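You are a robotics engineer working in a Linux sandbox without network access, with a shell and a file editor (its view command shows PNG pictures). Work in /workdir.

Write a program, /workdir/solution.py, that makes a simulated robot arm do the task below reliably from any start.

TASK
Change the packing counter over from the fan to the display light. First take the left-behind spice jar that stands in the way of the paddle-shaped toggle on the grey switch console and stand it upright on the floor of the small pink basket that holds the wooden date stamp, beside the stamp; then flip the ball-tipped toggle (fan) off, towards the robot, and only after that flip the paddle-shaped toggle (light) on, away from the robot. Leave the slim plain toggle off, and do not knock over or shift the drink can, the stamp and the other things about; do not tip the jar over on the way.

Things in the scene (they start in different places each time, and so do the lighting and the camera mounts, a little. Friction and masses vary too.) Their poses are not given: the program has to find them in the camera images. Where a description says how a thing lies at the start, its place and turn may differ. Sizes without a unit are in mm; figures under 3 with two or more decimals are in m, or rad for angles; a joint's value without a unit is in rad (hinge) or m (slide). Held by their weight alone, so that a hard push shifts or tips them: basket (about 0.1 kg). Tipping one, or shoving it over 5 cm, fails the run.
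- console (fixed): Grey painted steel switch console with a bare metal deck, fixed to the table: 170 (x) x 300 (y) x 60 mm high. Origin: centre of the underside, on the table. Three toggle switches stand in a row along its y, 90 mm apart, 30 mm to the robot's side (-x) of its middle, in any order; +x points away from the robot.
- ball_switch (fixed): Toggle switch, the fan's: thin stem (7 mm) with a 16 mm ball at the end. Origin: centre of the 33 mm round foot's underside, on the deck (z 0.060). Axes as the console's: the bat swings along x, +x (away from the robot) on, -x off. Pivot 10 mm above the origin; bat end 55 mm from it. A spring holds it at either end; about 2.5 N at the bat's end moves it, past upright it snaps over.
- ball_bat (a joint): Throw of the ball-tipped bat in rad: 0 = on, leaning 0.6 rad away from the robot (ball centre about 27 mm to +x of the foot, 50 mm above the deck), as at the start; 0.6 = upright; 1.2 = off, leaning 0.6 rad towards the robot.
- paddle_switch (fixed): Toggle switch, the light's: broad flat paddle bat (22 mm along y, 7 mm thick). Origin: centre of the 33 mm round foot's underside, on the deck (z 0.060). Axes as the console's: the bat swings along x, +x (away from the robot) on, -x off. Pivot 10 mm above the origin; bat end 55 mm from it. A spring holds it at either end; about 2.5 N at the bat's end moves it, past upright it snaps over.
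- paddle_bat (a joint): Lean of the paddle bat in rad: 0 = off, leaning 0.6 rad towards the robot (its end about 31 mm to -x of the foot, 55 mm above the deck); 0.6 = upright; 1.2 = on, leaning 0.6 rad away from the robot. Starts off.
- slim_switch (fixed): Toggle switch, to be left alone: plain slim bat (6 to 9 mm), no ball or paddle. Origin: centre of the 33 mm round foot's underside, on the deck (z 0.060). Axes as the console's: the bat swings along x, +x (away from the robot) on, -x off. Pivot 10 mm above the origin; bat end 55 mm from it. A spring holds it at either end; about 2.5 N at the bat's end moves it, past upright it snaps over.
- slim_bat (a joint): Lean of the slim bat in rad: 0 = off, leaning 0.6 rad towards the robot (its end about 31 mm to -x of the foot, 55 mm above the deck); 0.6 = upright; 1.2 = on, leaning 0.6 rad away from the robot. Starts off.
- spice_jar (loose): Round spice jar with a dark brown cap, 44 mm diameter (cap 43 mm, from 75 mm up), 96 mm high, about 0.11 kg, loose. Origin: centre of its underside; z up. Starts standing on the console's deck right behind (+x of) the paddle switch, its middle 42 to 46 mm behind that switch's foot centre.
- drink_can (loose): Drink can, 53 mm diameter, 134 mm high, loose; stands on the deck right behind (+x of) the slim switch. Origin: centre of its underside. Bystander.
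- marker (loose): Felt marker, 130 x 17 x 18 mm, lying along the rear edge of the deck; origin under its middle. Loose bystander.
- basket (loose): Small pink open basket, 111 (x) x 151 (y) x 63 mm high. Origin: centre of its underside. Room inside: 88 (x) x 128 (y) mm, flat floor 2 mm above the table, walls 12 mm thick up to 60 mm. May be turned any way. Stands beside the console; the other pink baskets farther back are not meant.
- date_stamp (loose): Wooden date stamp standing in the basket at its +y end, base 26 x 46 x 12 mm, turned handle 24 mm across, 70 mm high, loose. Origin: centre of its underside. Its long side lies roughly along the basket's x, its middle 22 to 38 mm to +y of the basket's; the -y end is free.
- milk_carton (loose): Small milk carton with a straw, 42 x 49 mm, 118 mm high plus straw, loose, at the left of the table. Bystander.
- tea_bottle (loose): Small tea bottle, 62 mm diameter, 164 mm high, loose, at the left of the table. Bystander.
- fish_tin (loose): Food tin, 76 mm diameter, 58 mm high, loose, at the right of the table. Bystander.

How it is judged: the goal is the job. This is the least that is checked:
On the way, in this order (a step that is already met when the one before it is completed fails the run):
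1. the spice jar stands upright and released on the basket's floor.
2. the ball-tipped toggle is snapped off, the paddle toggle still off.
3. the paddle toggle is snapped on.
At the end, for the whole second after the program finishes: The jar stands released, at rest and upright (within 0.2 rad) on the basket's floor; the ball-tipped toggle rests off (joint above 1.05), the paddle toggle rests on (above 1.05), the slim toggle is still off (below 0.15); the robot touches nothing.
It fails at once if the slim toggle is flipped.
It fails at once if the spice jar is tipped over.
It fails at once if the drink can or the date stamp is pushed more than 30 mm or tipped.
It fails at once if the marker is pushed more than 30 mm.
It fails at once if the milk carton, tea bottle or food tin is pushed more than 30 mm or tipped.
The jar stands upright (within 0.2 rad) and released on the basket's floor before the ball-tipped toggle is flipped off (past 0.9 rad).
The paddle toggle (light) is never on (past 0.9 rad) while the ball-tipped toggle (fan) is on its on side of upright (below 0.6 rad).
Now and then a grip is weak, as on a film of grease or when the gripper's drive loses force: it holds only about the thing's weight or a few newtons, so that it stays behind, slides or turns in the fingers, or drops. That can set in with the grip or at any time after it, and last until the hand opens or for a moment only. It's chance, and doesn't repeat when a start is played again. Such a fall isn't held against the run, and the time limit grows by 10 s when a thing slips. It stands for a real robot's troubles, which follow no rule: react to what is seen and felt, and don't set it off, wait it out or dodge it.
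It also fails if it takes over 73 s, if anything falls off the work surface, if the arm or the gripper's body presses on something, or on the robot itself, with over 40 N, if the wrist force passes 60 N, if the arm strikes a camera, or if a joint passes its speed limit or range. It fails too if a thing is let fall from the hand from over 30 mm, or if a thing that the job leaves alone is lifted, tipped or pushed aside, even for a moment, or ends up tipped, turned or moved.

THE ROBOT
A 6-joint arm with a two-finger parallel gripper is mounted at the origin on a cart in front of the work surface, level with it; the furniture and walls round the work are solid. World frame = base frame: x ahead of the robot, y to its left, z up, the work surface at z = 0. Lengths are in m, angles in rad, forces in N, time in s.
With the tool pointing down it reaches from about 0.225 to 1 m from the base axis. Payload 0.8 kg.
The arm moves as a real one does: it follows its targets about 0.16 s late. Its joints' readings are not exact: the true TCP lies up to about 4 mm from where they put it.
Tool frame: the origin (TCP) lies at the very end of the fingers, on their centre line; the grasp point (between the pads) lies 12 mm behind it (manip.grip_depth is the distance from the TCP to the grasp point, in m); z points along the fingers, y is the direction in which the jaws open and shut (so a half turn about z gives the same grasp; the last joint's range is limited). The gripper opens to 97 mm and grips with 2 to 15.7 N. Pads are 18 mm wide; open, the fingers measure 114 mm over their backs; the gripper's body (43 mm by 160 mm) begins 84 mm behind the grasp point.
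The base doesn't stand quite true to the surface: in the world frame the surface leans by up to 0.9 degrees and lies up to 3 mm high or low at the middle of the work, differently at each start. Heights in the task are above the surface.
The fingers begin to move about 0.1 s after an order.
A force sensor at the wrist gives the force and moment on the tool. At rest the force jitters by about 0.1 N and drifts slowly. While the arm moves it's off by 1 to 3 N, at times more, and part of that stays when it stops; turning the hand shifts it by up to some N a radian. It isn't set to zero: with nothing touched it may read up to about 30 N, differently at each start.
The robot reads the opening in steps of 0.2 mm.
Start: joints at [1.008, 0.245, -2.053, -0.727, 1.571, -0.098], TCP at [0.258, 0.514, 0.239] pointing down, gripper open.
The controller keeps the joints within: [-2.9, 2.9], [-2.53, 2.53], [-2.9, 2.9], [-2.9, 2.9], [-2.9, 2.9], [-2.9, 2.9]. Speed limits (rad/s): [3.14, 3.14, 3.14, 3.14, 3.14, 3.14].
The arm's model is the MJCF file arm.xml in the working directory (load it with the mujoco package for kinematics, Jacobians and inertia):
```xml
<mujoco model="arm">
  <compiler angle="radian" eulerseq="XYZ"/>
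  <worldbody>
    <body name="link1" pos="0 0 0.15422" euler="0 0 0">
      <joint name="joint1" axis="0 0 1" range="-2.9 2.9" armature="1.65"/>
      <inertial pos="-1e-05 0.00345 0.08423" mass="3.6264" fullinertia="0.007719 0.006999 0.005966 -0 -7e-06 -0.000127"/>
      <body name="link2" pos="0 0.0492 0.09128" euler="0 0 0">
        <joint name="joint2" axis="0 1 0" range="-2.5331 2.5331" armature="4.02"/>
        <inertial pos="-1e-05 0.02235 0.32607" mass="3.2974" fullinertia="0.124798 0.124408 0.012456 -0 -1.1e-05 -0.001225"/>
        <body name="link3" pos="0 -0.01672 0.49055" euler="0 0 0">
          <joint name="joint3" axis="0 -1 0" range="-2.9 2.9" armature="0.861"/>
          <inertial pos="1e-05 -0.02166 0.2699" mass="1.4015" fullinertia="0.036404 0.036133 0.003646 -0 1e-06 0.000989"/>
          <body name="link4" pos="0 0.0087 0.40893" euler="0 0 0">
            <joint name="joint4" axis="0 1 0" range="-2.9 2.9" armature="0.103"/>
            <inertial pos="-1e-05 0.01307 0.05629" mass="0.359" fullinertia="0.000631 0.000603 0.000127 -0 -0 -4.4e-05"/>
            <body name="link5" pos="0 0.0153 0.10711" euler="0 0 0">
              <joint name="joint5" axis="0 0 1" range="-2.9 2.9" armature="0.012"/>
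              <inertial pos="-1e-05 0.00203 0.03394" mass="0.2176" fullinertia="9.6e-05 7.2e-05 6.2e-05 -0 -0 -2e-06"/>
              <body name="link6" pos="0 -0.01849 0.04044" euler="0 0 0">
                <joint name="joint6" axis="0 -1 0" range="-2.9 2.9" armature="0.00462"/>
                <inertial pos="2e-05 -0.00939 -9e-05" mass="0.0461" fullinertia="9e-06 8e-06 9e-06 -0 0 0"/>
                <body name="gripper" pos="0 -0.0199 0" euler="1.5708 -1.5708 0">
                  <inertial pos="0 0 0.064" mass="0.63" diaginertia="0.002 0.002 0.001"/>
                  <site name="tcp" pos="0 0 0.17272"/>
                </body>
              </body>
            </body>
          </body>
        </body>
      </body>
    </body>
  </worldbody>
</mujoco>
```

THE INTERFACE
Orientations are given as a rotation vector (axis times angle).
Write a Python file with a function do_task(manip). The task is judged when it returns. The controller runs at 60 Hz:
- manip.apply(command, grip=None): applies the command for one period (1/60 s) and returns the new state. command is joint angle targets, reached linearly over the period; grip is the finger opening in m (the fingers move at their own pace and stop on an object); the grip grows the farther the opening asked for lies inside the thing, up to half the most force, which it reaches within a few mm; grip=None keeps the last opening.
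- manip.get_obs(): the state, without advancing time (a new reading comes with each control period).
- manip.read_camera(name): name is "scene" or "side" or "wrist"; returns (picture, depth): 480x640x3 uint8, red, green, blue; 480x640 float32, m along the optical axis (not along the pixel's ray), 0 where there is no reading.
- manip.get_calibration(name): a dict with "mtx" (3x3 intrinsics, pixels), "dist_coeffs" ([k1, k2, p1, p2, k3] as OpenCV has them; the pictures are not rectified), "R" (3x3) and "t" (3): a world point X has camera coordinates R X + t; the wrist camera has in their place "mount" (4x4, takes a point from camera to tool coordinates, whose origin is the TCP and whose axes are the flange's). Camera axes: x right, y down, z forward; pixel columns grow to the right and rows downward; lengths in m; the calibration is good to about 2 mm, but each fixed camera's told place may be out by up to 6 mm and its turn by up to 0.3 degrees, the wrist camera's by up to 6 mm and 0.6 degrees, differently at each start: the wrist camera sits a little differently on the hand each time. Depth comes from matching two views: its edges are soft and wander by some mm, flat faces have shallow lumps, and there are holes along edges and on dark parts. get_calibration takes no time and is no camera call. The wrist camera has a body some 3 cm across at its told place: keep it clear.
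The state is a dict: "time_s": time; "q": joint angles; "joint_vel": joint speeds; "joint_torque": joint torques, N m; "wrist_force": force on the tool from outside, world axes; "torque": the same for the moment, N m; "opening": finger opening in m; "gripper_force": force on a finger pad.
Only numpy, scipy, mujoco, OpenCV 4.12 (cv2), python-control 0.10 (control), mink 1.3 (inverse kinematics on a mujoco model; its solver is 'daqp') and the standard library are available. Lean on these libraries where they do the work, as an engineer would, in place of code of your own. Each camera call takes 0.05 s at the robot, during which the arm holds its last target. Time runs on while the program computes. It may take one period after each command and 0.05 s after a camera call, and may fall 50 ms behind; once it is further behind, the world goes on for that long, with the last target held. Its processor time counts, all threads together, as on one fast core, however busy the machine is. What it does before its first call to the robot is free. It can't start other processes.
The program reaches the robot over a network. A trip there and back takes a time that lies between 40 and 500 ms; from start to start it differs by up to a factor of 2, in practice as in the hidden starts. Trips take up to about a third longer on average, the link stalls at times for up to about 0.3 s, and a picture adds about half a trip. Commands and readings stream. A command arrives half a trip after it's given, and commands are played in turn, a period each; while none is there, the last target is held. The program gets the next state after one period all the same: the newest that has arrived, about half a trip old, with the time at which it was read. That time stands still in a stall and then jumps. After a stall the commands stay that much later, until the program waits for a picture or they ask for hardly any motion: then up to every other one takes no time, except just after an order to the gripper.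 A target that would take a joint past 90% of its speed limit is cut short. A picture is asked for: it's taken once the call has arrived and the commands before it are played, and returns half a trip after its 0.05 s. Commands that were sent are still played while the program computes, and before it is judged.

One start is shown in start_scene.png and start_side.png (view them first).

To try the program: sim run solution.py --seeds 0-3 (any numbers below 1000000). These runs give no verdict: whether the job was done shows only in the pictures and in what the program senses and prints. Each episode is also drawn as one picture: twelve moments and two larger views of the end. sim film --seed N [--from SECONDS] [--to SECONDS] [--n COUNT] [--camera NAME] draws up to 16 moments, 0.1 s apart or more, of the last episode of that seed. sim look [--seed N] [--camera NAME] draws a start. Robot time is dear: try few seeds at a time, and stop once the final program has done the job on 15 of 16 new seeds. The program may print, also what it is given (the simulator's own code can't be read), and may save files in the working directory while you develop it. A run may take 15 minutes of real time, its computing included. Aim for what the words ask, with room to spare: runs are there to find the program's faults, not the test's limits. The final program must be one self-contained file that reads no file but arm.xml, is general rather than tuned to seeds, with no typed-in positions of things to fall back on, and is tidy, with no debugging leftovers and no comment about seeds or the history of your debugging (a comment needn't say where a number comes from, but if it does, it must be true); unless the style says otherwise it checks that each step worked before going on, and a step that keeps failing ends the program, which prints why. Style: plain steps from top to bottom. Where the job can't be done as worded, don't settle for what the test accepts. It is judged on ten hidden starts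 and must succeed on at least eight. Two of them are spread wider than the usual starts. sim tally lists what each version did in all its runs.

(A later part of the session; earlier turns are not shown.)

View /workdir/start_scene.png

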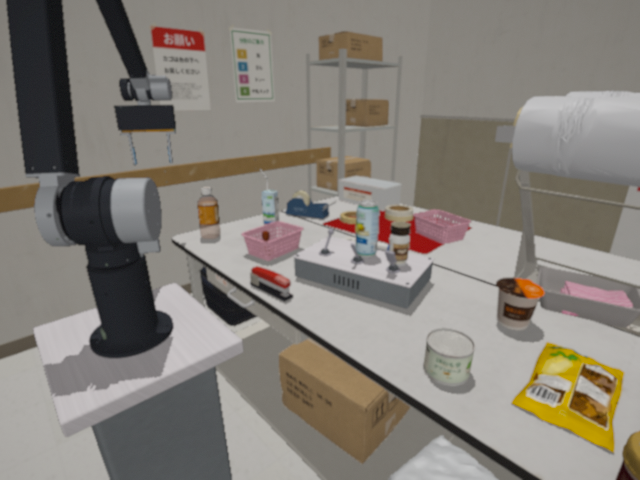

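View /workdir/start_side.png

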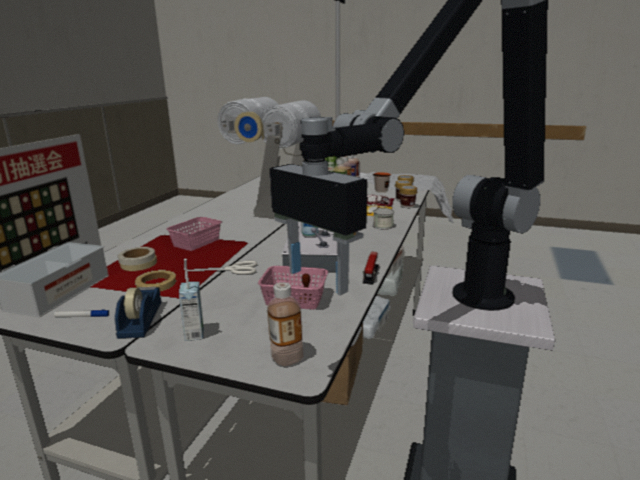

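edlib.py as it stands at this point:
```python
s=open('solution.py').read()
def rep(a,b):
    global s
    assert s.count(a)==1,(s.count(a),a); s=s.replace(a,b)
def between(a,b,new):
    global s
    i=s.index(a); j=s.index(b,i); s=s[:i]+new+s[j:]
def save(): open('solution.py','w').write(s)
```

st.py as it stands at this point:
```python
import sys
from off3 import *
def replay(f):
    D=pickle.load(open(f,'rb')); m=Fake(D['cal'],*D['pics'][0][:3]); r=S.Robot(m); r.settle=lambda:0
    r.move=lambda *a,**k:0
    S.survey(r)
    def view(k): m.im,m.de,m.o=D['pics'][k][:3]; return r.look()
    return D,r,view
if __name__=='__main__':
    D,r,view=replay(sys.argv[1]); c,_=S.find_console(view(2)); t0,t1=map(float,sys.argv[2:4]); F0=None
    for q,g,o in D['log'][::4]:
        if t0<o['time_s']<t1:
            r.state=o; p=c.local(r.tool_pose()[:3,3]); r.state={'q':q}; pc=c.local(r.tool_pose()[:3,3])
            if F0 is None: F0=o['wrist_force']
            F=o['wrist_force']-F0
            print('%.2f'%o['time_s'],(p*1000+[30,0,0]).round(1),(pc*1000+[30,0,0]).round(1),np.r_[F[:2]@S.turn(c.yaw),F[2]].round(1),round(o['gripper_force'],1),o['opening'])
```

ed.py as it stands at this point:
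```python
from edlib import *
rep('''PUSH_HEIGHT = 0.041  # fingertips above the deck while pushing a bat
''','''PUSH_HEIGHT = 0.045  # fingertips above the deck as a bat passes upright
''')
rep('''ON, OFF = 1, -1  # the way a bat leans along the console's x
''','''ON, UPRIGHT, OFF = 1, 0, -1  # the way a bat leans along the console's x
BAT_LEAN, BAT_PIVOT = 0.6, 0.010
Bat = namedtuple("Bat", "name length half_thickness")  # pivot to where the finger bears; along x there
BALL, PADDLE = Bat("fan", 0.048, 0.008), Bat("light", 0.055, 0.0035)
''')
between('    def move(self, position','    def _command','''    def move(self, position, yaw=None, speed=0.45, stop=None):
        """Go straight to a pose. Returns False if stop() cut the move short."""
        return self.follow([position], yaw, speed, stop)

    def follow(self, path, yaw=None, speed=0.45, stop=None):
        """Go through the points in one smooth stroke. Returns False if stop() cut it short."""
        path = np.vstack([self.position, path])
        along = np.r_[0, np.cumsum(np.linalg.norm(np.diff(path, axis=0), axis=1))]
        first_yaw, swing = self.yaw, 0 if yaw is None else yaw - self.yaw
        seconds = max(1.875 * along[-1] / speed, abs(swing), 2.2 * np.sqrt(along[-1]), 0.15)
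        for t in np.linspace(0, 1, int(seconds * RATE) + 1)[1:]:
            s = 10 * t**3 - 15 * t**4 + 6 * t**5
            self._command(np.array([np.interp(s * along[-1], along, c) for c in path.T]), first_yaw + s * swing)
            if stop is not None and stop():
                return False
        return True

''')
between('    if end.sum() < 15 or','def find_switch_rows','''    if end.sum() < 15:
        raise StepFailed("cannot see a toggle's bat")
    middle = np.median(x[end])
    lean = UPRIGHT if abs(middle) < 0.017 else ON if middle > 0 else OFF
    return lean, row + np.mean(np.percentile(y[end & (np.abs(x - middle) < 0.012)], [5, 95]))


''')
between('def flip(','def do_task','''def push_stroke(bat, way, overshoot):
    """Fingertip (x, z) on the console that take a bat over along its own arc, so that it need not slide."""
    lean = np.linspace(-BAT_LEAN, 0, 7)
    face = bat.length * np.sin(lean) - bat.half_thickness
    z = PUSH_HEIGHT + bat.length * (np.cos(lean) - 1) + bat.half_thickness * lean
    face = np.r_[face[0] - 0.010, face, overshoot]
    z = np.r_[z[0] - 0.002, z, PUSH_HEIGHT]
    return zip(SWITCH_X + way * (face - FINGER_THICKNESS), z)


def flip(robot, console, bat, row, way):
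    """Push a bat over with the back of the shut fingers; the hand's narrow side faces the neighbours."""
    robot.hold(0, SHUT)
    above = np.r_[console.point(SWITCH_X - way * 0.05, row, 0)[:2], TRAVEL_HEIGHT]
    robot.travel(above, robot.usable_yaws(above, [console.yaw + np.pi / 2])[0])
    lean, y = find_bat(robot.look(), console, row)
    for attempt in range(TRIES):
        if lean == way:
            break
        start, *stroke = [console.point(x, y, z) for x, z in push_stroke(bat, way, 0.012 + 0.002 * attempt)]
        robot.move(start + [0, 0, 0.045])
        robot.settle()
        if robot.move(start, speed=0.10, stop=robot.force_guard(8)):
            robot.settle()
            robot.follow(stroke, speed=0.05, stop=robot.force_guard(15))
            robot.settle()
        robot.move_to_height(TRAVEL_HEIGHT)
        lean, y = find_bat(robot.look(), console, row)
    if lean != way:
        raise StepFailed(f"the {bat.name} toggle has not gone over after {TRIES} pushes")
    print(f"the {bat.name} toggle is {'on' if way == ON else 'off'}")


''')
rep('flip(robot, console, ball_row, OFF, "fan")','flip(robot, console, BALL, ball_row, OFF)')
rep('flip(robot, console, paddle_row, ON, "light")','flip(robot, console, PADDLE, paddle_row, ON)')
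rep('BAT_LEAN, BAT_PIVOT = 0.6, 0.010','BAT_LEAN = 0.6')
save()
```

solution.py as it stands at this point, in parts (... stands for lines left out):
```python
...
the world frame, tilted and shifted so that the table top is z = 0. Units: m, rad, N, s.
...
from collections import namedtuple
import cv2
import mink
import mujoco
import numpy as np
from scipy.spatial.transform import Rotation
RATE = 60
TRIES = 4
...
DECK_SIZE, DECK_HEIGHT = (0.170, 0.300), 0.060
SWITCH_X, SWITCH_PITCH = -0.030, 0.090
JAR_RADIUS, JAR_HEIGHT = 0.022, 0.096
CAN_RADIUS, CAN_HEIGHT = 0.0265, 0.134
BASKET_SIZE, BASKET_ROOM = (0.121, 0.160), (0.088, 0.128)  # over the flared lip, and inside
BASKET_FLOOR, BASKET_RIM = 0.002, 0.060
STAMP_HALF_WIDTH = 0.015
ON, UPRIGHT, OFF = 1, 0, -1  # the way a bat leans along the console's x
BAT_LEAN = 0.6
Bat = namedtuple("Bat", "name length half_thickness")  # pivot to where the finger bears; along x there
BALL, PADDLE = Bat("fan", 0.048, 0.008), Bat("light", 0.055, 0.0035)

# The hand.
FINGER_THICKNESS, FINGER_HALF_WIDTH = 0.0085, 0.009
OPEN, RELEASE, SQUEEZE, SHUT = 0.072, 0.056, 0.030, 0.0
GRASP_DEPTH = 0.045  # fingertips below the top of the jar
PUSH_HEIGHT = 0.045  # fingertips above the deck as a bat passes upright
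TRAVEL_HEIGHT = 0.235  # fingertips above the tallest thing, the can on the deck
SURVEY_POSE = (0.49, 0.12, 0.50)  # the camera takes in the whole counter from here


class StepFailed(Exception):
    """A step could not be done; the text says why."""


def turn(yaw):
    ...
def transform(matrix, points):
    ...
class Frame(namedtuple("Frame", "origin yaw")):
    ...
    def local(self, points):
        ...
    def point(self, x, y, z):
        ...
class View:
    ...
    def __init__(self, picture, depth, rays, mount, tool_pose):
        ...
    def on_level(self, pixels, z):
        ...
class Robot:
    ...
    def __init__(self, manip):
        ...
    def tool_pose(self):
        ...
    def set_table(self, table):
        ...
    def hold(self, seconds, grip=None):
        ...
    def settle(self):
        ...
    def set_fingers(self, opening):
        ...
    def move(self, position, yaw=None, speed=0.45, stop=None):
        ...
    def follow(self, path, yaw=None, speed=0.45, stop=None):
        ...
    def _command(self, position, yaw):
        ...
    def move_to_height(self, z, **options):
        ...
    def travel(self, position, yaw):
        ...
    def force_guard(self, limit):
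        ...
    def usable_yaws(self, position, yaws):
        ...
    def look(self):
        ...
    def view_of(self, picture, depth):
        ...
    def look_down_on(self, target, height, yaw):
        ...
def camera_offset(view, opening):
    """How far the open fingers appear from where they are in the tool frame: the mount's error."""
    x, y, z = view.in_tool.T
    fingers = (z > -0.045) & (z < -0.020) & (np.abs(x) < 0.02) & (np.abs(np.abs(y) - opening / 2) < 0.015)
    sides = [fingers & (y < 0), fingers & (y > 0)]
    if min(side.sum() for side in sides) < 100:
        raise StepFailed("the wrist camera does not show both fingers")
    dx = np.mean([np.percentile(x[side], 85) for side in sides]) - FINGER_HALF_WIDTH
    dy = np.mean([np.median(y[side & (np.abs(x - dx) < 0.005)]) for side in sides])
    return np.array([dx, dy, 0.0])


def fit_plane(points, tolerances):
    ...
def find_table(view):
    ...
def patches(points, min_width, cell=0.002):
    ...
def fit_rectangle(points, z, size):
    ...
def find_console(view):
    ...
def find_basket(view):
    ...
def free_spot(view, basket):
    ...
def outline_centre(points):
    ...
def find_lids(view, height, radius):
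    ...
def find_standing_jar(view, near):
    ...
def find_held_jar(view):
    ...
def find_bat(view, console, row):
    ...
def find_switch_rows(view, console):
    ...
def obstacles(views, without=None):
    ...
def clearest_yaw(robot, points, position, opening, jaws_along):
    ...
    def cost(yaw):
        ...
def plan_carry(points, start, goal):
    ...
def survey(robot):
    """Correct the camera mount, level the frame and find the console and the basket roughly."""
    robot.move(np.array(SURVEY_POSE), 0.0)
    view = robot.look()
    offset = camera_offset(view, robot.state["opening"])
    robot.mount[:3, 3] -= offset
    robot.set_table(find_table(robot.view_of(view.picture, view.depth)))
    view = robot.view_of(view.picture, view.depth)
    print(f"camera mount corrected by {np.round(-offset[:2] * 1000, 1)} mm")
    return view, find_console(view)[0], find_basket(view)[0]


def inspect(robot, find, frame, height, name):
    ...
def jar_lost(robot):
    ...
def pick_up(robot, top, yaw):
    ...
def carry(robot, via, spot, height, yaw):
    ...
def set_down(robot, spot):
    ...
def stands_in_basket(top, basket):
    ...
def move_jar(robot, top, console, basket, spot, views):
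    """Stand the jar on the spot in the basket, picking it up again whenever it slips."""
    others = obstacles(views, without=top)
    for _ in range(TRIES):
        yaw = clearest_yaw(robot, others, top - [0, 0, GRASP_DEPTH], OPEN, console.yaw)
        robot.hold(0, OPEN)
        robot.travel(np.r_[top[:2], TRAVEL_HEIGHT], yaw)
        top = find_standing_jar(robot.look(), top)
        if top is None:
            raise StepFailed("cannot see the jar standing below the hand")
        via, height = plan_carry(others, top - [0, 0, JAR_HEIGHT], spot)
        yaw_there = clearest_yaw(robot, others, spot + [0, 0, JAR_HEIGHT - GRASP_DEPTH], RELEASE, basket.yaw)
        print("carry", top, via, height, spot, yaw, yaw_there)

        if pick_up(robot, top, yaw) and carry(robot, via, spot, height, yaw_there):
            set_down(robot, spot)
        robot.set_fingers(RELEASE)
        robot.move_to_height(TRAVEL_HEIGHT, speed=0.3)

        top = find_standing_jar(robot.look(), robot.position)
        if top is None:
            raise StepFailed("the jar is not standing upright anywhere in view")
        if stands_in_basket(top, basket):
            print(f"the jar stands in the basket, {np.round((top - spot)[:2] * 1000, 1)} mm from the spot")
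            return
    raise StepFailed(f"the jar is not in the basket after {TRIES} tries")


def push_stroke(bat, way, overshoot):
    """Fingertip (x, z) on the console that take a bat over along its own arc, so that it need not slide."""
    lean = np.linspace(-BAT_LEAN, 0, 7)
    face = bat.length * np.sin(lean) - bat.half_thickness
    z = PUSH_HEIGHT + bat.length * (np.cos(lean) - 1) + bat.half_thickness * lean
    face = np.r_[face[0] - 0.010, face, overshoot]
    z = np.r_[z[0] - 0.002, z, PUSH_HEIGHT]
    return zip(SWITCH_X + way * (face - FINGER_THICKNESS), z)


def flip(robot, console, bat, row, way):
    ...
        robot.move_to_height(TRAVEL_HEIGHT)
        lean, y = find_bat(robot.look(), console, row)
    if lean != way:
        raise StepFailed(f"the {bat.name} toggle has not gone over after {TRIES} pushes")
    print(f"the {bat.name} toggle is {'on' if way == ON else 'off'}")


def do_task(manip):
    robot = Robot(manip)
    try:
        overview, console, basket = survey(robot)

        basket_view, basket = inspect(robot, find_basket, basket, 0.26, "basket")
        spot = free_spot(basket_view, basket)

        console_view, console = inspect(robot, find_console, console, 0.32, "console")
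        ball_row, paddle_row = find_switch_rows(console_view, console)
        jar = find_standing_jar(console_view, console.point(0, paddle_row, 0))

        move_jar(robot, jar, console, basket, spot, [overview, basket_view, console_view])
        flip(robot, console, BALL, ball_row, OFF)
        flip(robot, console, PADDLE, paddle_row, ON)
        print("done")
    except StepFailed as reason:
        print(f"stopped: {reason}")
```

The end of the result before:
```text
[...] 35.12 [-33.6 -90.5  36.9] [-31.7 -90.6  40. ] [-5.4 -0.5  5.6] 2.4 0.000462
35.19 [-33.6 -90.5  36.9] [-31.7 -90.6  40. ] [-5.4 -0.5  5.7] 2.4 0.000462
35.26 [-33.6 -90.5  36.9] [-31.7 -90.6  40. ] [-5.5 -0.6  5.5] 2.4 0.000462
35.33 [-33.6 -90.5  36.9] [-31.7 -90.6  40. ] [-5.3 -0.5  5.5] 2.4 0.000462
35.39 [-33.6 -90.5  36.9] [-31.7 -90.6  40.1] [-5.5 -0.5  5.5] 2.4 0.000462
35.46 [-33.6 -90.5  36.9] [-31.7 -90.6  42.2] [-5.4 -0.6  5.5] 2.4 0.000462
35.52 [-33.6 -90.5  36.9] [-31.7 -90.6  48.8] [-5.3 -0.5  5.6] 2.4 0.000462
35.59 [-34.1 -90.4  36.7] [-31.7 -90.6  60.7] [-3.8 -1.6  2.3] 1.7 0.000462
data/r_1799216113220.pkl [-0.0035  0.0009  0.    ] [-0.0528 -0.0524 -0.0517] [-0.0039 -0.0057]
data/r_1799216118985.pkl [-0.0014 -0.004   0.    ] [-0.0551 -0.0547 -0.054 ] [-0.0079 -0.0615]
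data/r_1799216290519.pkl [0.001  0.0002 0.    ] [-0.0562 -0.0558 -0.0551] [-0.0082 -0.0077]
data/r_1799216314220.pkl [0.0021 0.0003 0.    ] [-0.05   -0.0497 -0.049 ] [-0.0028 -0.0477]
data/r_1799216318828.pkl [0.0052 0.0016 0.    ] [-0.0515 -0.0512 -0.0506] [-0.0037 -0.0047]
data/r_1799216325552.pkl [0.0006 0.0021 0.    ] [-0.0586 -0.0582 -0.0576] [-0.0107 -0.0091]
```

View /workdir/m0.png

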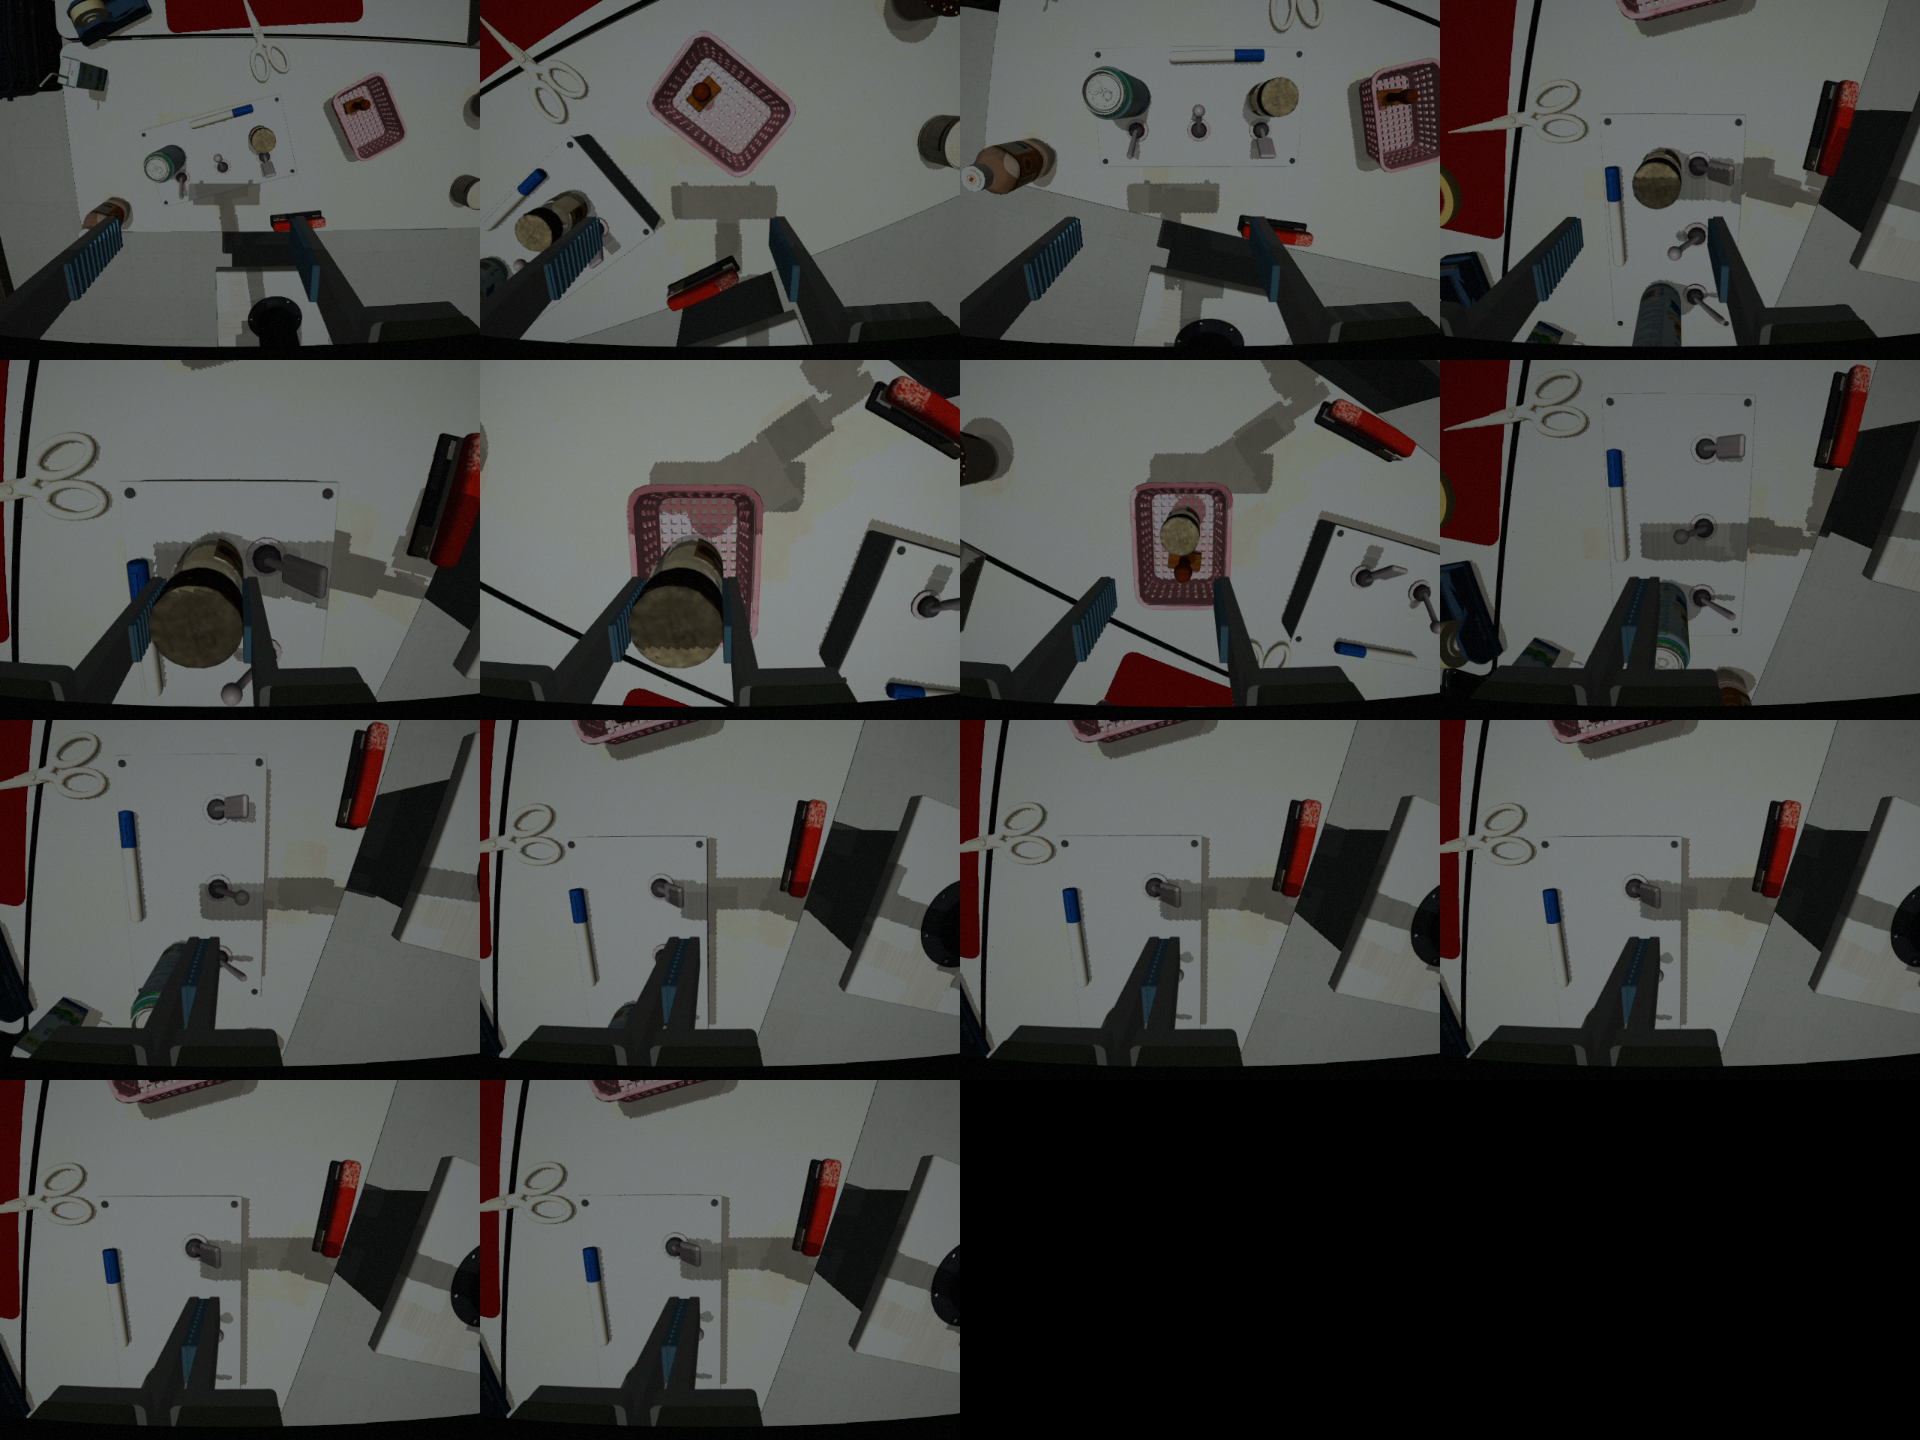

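```bash
cd /workdir; cat > ed.py <<'E'
from edlib import *
rep('''PUSH_HEIGHT = 0.045  # fingertips above the deck as a bat passes upright
''','''PAD_ROOT = -0.053  # tool z of the pads' upper ends
''')
between('BAT_LEAN = 0.6','\n# The hand.','')
rep('''SURVEY_POSE =''','''# The stroke over a toggle: (finger's back past the foot's centre, fingertips above the deck).
# It meets the leaning bat on a steep rise, since friction locks a bat that is pushed level.
STROKE = ((-0.044, 0.023), (-0.024, 0.043), (-0.004, 0.047), (0.012, 0.046))
SURVEY_POSE =''')
rep('''    return np.array([dx, dy, 0.0])
''','''    red, _, blue = view.picture[view.good].T.astype(float)
    pads = ((np.abs(x - dx) < 0.012) & (np.abs(np.abs(y - dy) - opening / 2) < 0.004)
            & (z > -0.075) & (z < 0) & (blue > 1.6 * red + 4))
    dz = np.percentile(z[pads], 3) - PAD_ROOT if pads.sum() > 500 else 0.0
    return np.array([dx, dy, dz])
''')
rep('np.round(-offset[:2] * 1000, 1)','np.round(-offset * 1000, 1)')
between('def push_stroke','def do_task','''def flip(robot, console, row, way, name):
    """Push a bat over with the back of the shut fingers; the hand's narrow side faces the neighbours."""
    robot.hold(0, SHUT)
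    above = np.r_[console.point(SWITCH_X - way * 0.05, row, 0)[:2], TRAVEL_HEIGHT]
    robot.travel(above, robot.usable_yaws(above, [console.yaw + np.pi / 2])[0])
    lean, y = find_bat(robot.look(), console, row)
    for _ in range(TRIES):
        if lean == way:
            break
        start, *stroke = [console.point(SWITCH_X + way * (x - FINGER_THICKNESS), y, z) for x, z in STROKE]
        robot.move(start + [0, 0, 0.050])
        robot.settle()
        if robot.move(start, speed=0.12, stop=robot.force_guard(8)):
            robot.settle()
            robot.follow(stroke, speed=0.06, stop=robot.force_guard(15))
            robot.settle()
        robot.move(robot.position + np.r_[turn(console.yaw) @ [-way * 0.010, 0], 0.025], speed=0.12)
        robot.move_to_height(TRAVEL_HEIGHT)
        lean, y = find_bat(robot.look(), console, row)
    if lean != way:
        raise StepFailed(f"the {name} toggle has not gone over after {TRIES} pushes")
    print(f"the {name} toggle is {'on' if way == ON else 'off'}")


''')
rep('flip(robot, console, BALL, ball_row, OFF)','flip(robot, console, ball_row, OFF, "fan")')
rep('flip(robot, console, PADDLE, paddle_row, ON)','flip(robot, console, paddle_row, ON, "light")')
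rep('''        robot.move_to_height(TRAVEL_HEIGHT, speed=0.3)
''','''        robot.move_to_height(robot.position[2] + GRASP_DEPTH + 0.005, speed=0.10)
        robot.move_to_height(max(robot.position[2], TRAVEL_HEIGHT))
''')
save()
E
python ed.py; cat > touch.py <<'E'

_flip=flip
def flip(robot,console,row,way,name):
    _flip(robot,console,row,way,name)
    if name=='light':
        p=console.point(-0.068,row,0); robot.travel(np.r_[p[:2],TRAVEL_HEIGHT],robot.yaw); v=robot.look()
        l=console.local(v.scene); z=np.median(l[(abs(l[:,0]+.068)<.01)&(abs(l[:,1]-row)<.02),2])
        robot.move(p+[0,0,.02]); robot.move(p+[0,0,.007]); robot.settle(); g=robot.force_guard(2); hit=None
        for k in range(300):
            robot._command(robot.position-[0,0,.003/60],robot.yaw)
            if g(): hit=robot.tool_pose()[2,3]; break
        print('deck seen',z,'touched',hit-p[2]); robot.move_to_height(TRAVEL_HEIGHT)
E
cat solution.py touch.py devtail.py > dev.py; sim run dev.py --seeds 4-6
```

```text
seed 4: ran (47.43 s, 1.35 s of it while the program computed)
  peaks (forces smoothed over 0.04 s; joint_speed as a share of its limit): {'wrist_N': 8.07, 'joint_speed': 0.69}
  printed:
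    camera mount corrected by [-2.1 -0.3 -3.4] mm
    basket Frame(origin=array([ 0.45101517, -0.19530404, -0.00049483]), yaw=np.float64(1.0993664801062693)) 0.0022237456440925563
    console Frame(origin=array([0.47045454, 0.25618383, 0.05803397]), yaw=np.float64(-0.07880400191988102)) 0.003120112419128407
    carry [0.49333068 0.33746149 0.15245399] [0.56733356 0.1660945 ] 0.10399405 [ 0.43133644 -0.18527249  0.00150517] -1.6496003287147776 -0.4714298466886273
    jar in hand: [ 0.9 -0.3 42.6] mm, tilt 0.018
    the jar stands in the basket, [ 1.1 -0.1] mm from the spot
    the fan toggle is off
    the light toggle is on
    deck seen -0.0009663015090577154 touched -0.0028602606355826524
    done
    data/r_1799216517147.pkl [3.2, 5.8, 8.3, 10.4, 13.9, 18.2, 23.6, 26.0, 32.0, 33.3, 39.3, 40.1]
seed 5: ran (47.59 s, 1.18 s of it while the program computed)
  peaks (forces smoothed over 0.04 s; joint_speed as a share of its limit): {'wrist_N': 12.95, 'joint_speed': 0.61}
  printed:
    camera mount corrected by [-5.1 -1.7 -1.8] mm
    basket Frame(origin=array([ 0.50191236,  0.17356578, -0.00074631]), yaw=np.float64(0.28323703562596014)) 0.00377105534076691
    console Frame(origin=array([ 0.44616711, -0.25601497,  0.06075695]), yaw=np.float64(-0.053657635959025285)) 0.001211482286453236
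    carry [ 0.45750299 -0.35040122  0.15615184] [ 0.53609201 -0.28599543] 0.16789119 [0.49468103 0.19841036 0.00125369] 1.5171386908358713 1.8540333624208567
    jar in hand: [ 0.2 -0.8 44.4] mm, tilt 0.011
    touched down -0.8 mm from the expected height
    the jar stands in the basket, [1.  1.5] mm from the spot
    the fan toggle is off
    the light toggle is on
    deck seen -1.239181590687033e-05 touched -0.0009604852333709654
    done
    data/r_1799216513990.pkl [2.9, 5.0, 7.3, 9.5, 13.2, 18.0, 24.1, 26.2, 32.2, 33.8, 39.9, 40.8]
seed 6: ran (44.25 s, 0.92 s of it while the program computed)
  peaks (forces smoothed over 0.04 s; joint_speed as a share of its limit): {'wrist_N': 13.8, 'joint_speed': 0.51}
  printed:
    camera mount corrected by [-0.6 -2.1  5.2] mm
    basket Frame(origin=array([ 5.39675832e-01, -1.75064281e-01,  3.42388023e-04]), yaw=np.float64(-1.0646289059270613)) 0.0045297479629516635
    console Frame(origin=array([0.46735674, 0.1420968 , 0.05912971]), yaw=np.float64(0.2551336121039789)) 0.0024550688266754273
    carry [0.50354076 0.05653914 0.15411844] [0.51130846 0.04002785] 0.100054674 [ 0.51907617 -0.18648345  0.00234239] -1.3156627146909177 -2.635425232721958
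    jar in hand: [ 0.2  0.5 44.4] mm, tilt 0.011
    touched down -1.8 mm from the expected height
    the jar stands in the basket, [ 0.8 -1. ] mm from the spot
    the fan toggle is off
    the light toggle is on
    deck seen -0.000329739978504745 touched -0.0017327020570512344
    done
    data/r_1799216517724.pkl [2.6, 4.7, 6.6, 8.9, 12.5, 15.0, 20.6, 22.6, 28.6, 29.8, 36.1, 37.0]
seed 4 drawn, picture: /workdir/pics/film_13_4.png
seed 5 drawn, picture: /workdir/pics/film_13_5.png
seed 6 drawn, picture: /workdir/pics/film_13_6.png
3 run
```

```bash
cd /workdir; cat > off4.py <<'E'
from st import *
ims=[]
for f in ['data/r_1799216513990.pkl','data/r_1799216517147.pkl']:
    D,r,view=replay(f); V=[view(k) for k in range(3)]; c,_=S.find_console(V[2]); b,_=S.find_basket(V[1]); spot=S.free_spot(V[1],b)
    top=S.find_standing_jar(V[2],c.origin); p=S.obstacles(V,top); via,h=S.plan_carry(p,top-[0,0,.096],spot); print(via,h)
    d=np.linalg.norm(p[:,:2]-top[:2],axis=1); n=p[(d<.05)&(p[:,2]>.085)]; print(c.local(n)-c.local(top))
    p=p[np.argsort(p[:,2])]; im=np.zeros((600,1500,3),np.uint8); px=lambda q:(int((.5-q[1])*1500),int((.72-q[0])*1500))
    for q,col in zip(p,cv2.applyColorMap(np.uint8(np.clip(p[:,2]/.2,0,1)*255)[:,None],cv2.COLORMAP_TURBO)[:,0]): cv2.circle(im,px(q),2,col.tolist(),-1)
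    cv2.polylines(im,[np.array([px(top),px(via),px(spot)])],False,(255,255,255)); ims.append(im)
cv2.imwrite('m.png',np.vstack(ims))
E
python off4.py
```

View /workdir/m.png

View /workdir/pics/film_13_4.png

```text
camera mount corrected by [-5.1 -1.7 -1.8] mm
[ 0.5505 -0.2866] 0.16789119
[[-0.0023  0.0355 -0.0136]]
camera mount corrected by [-2.1 -0.3 -3.4] mm
[0.5666 0.1661] 0.10399405
[]
```

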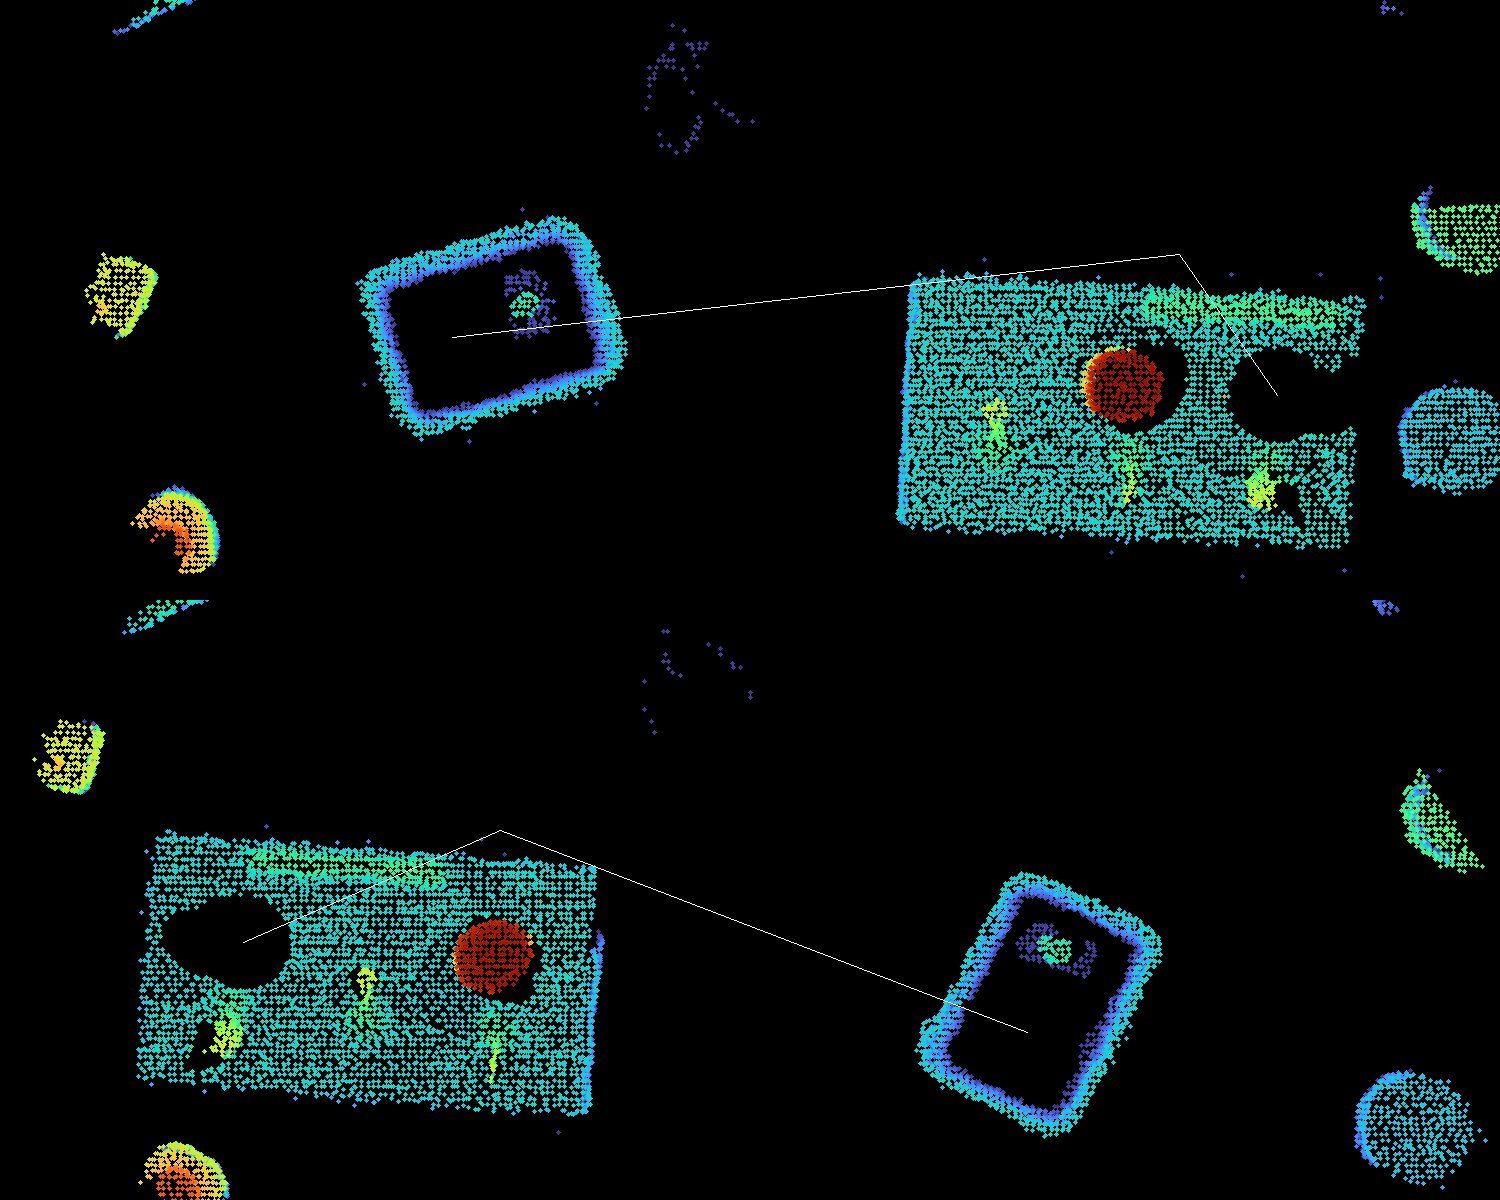

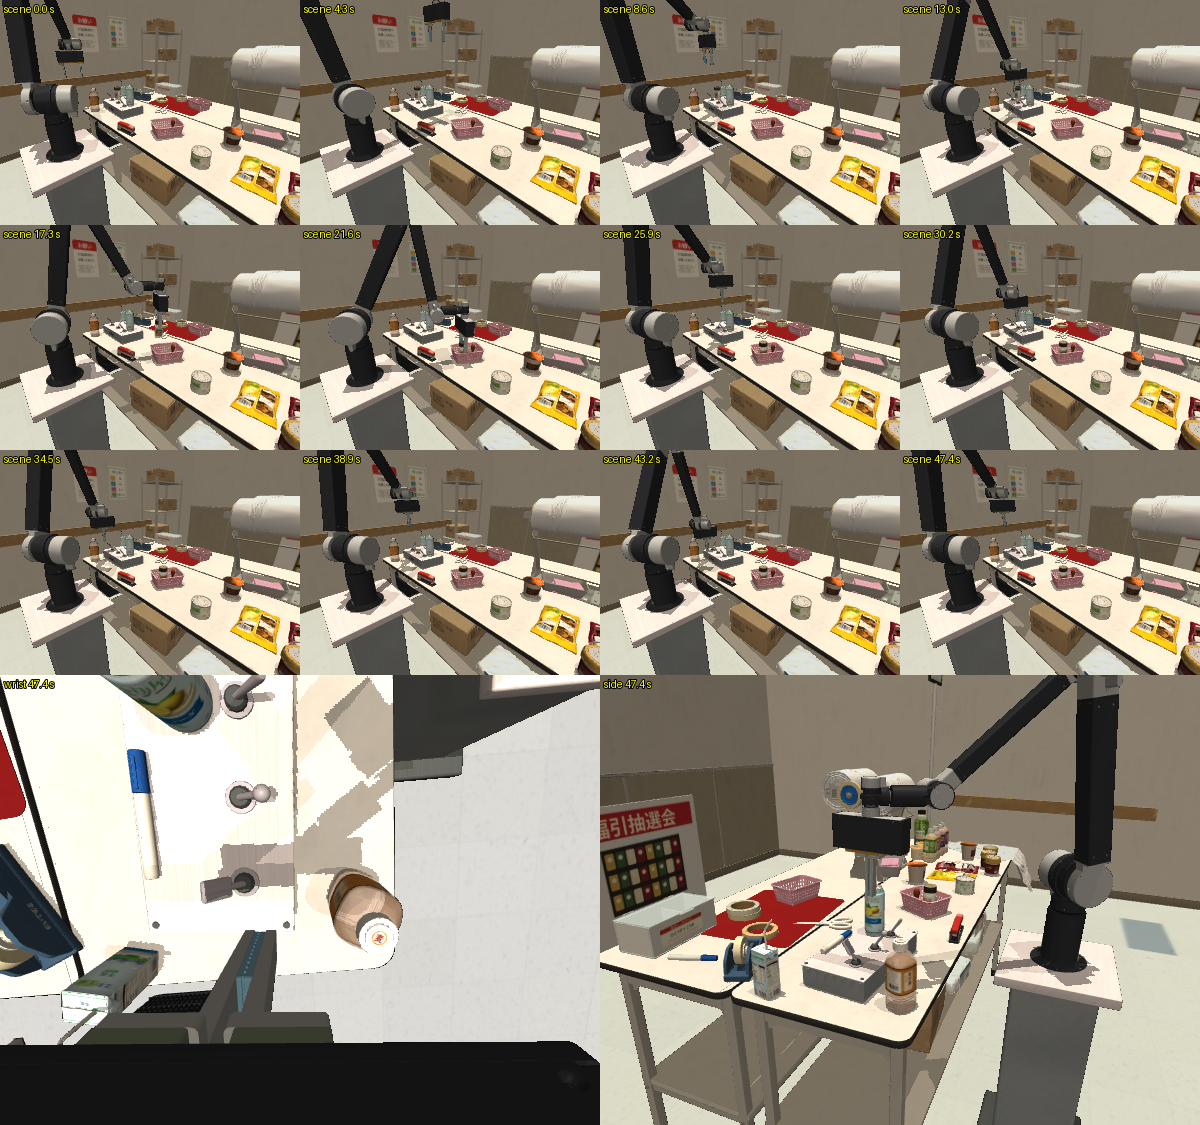

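```bash
cd /workdir; cat > off5.py <<'E'
from st import *
from scipy.spatial import cKDTree
import time
ims=[]
for f in ['data/r_1799216513990.pkl','data/r_1799216118985.pkl','data/r_1799216113220.pkl']:
    D,r,view=replay(f); V=[view(k) for k in range(3)]; row=[]
    for mode in range(3):
        t=time.time(); p=np.vstack([v.scene for v in V]); p=p[p[:,2]>.01]
        cells = np.floor(p / 0.004).astype(np.int64) @ [1 << 40, 1 << 20, 1]
        _, first, counts = np.unique(cells, return_index=True, return_counts=True)
        p=p[first[counts>=(1,1,2)[mode]]]
        if mode: p=p[np.isfinite(cKDTree(p).query(p,k=[(0,8,5)[mode]],distance_upper_bound=.008)[0][:,0])]
        print(len(p),time.time()-t)
        p=p[p[:,1]>0]; im=np.zeros((500,640,3),np.uint8); 
        for q,col in zip(p,cv2.applyColorMap(np.uint8(np.clip(p[:,2]/.2,0,1)*255)[:,None],cv2.COLORMAP_TURBO)[:,0]):
            if q[2]>.085: cv2.circle(im,(int((.52-q[1])*1500),int(500-(q[2]-.08)*1500)),1,col.tolist(),-1);cv2.circle(im,(int((.52-q[1])*1500),int((.7-q[0])*900)),1,col.tolist(),-1)
        row.append(im)
    ims.append(np.hstack(row))
cv2.imwrite('m.png',np.vstack(ims))
E
python off5.py
```

View /workdir/m.png

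```text
camera mount corrected by [-5.1 -1.7 -1.8] mm
21301 0.24268221855163574
19915 0.07015180587768555
16198 0.05471372604370117
camera mount corrected by [1.4 4.  1.7] mm
23676 0.6792728900909424
22314 0.06150984764099121
18208 0.04894709587097168
camera mount corrected by [ 3.5 -0.9 -0.6] mm
23688 0.022510528564453125
22103 0.06788992881774902
17877 0.05384683609008789
```

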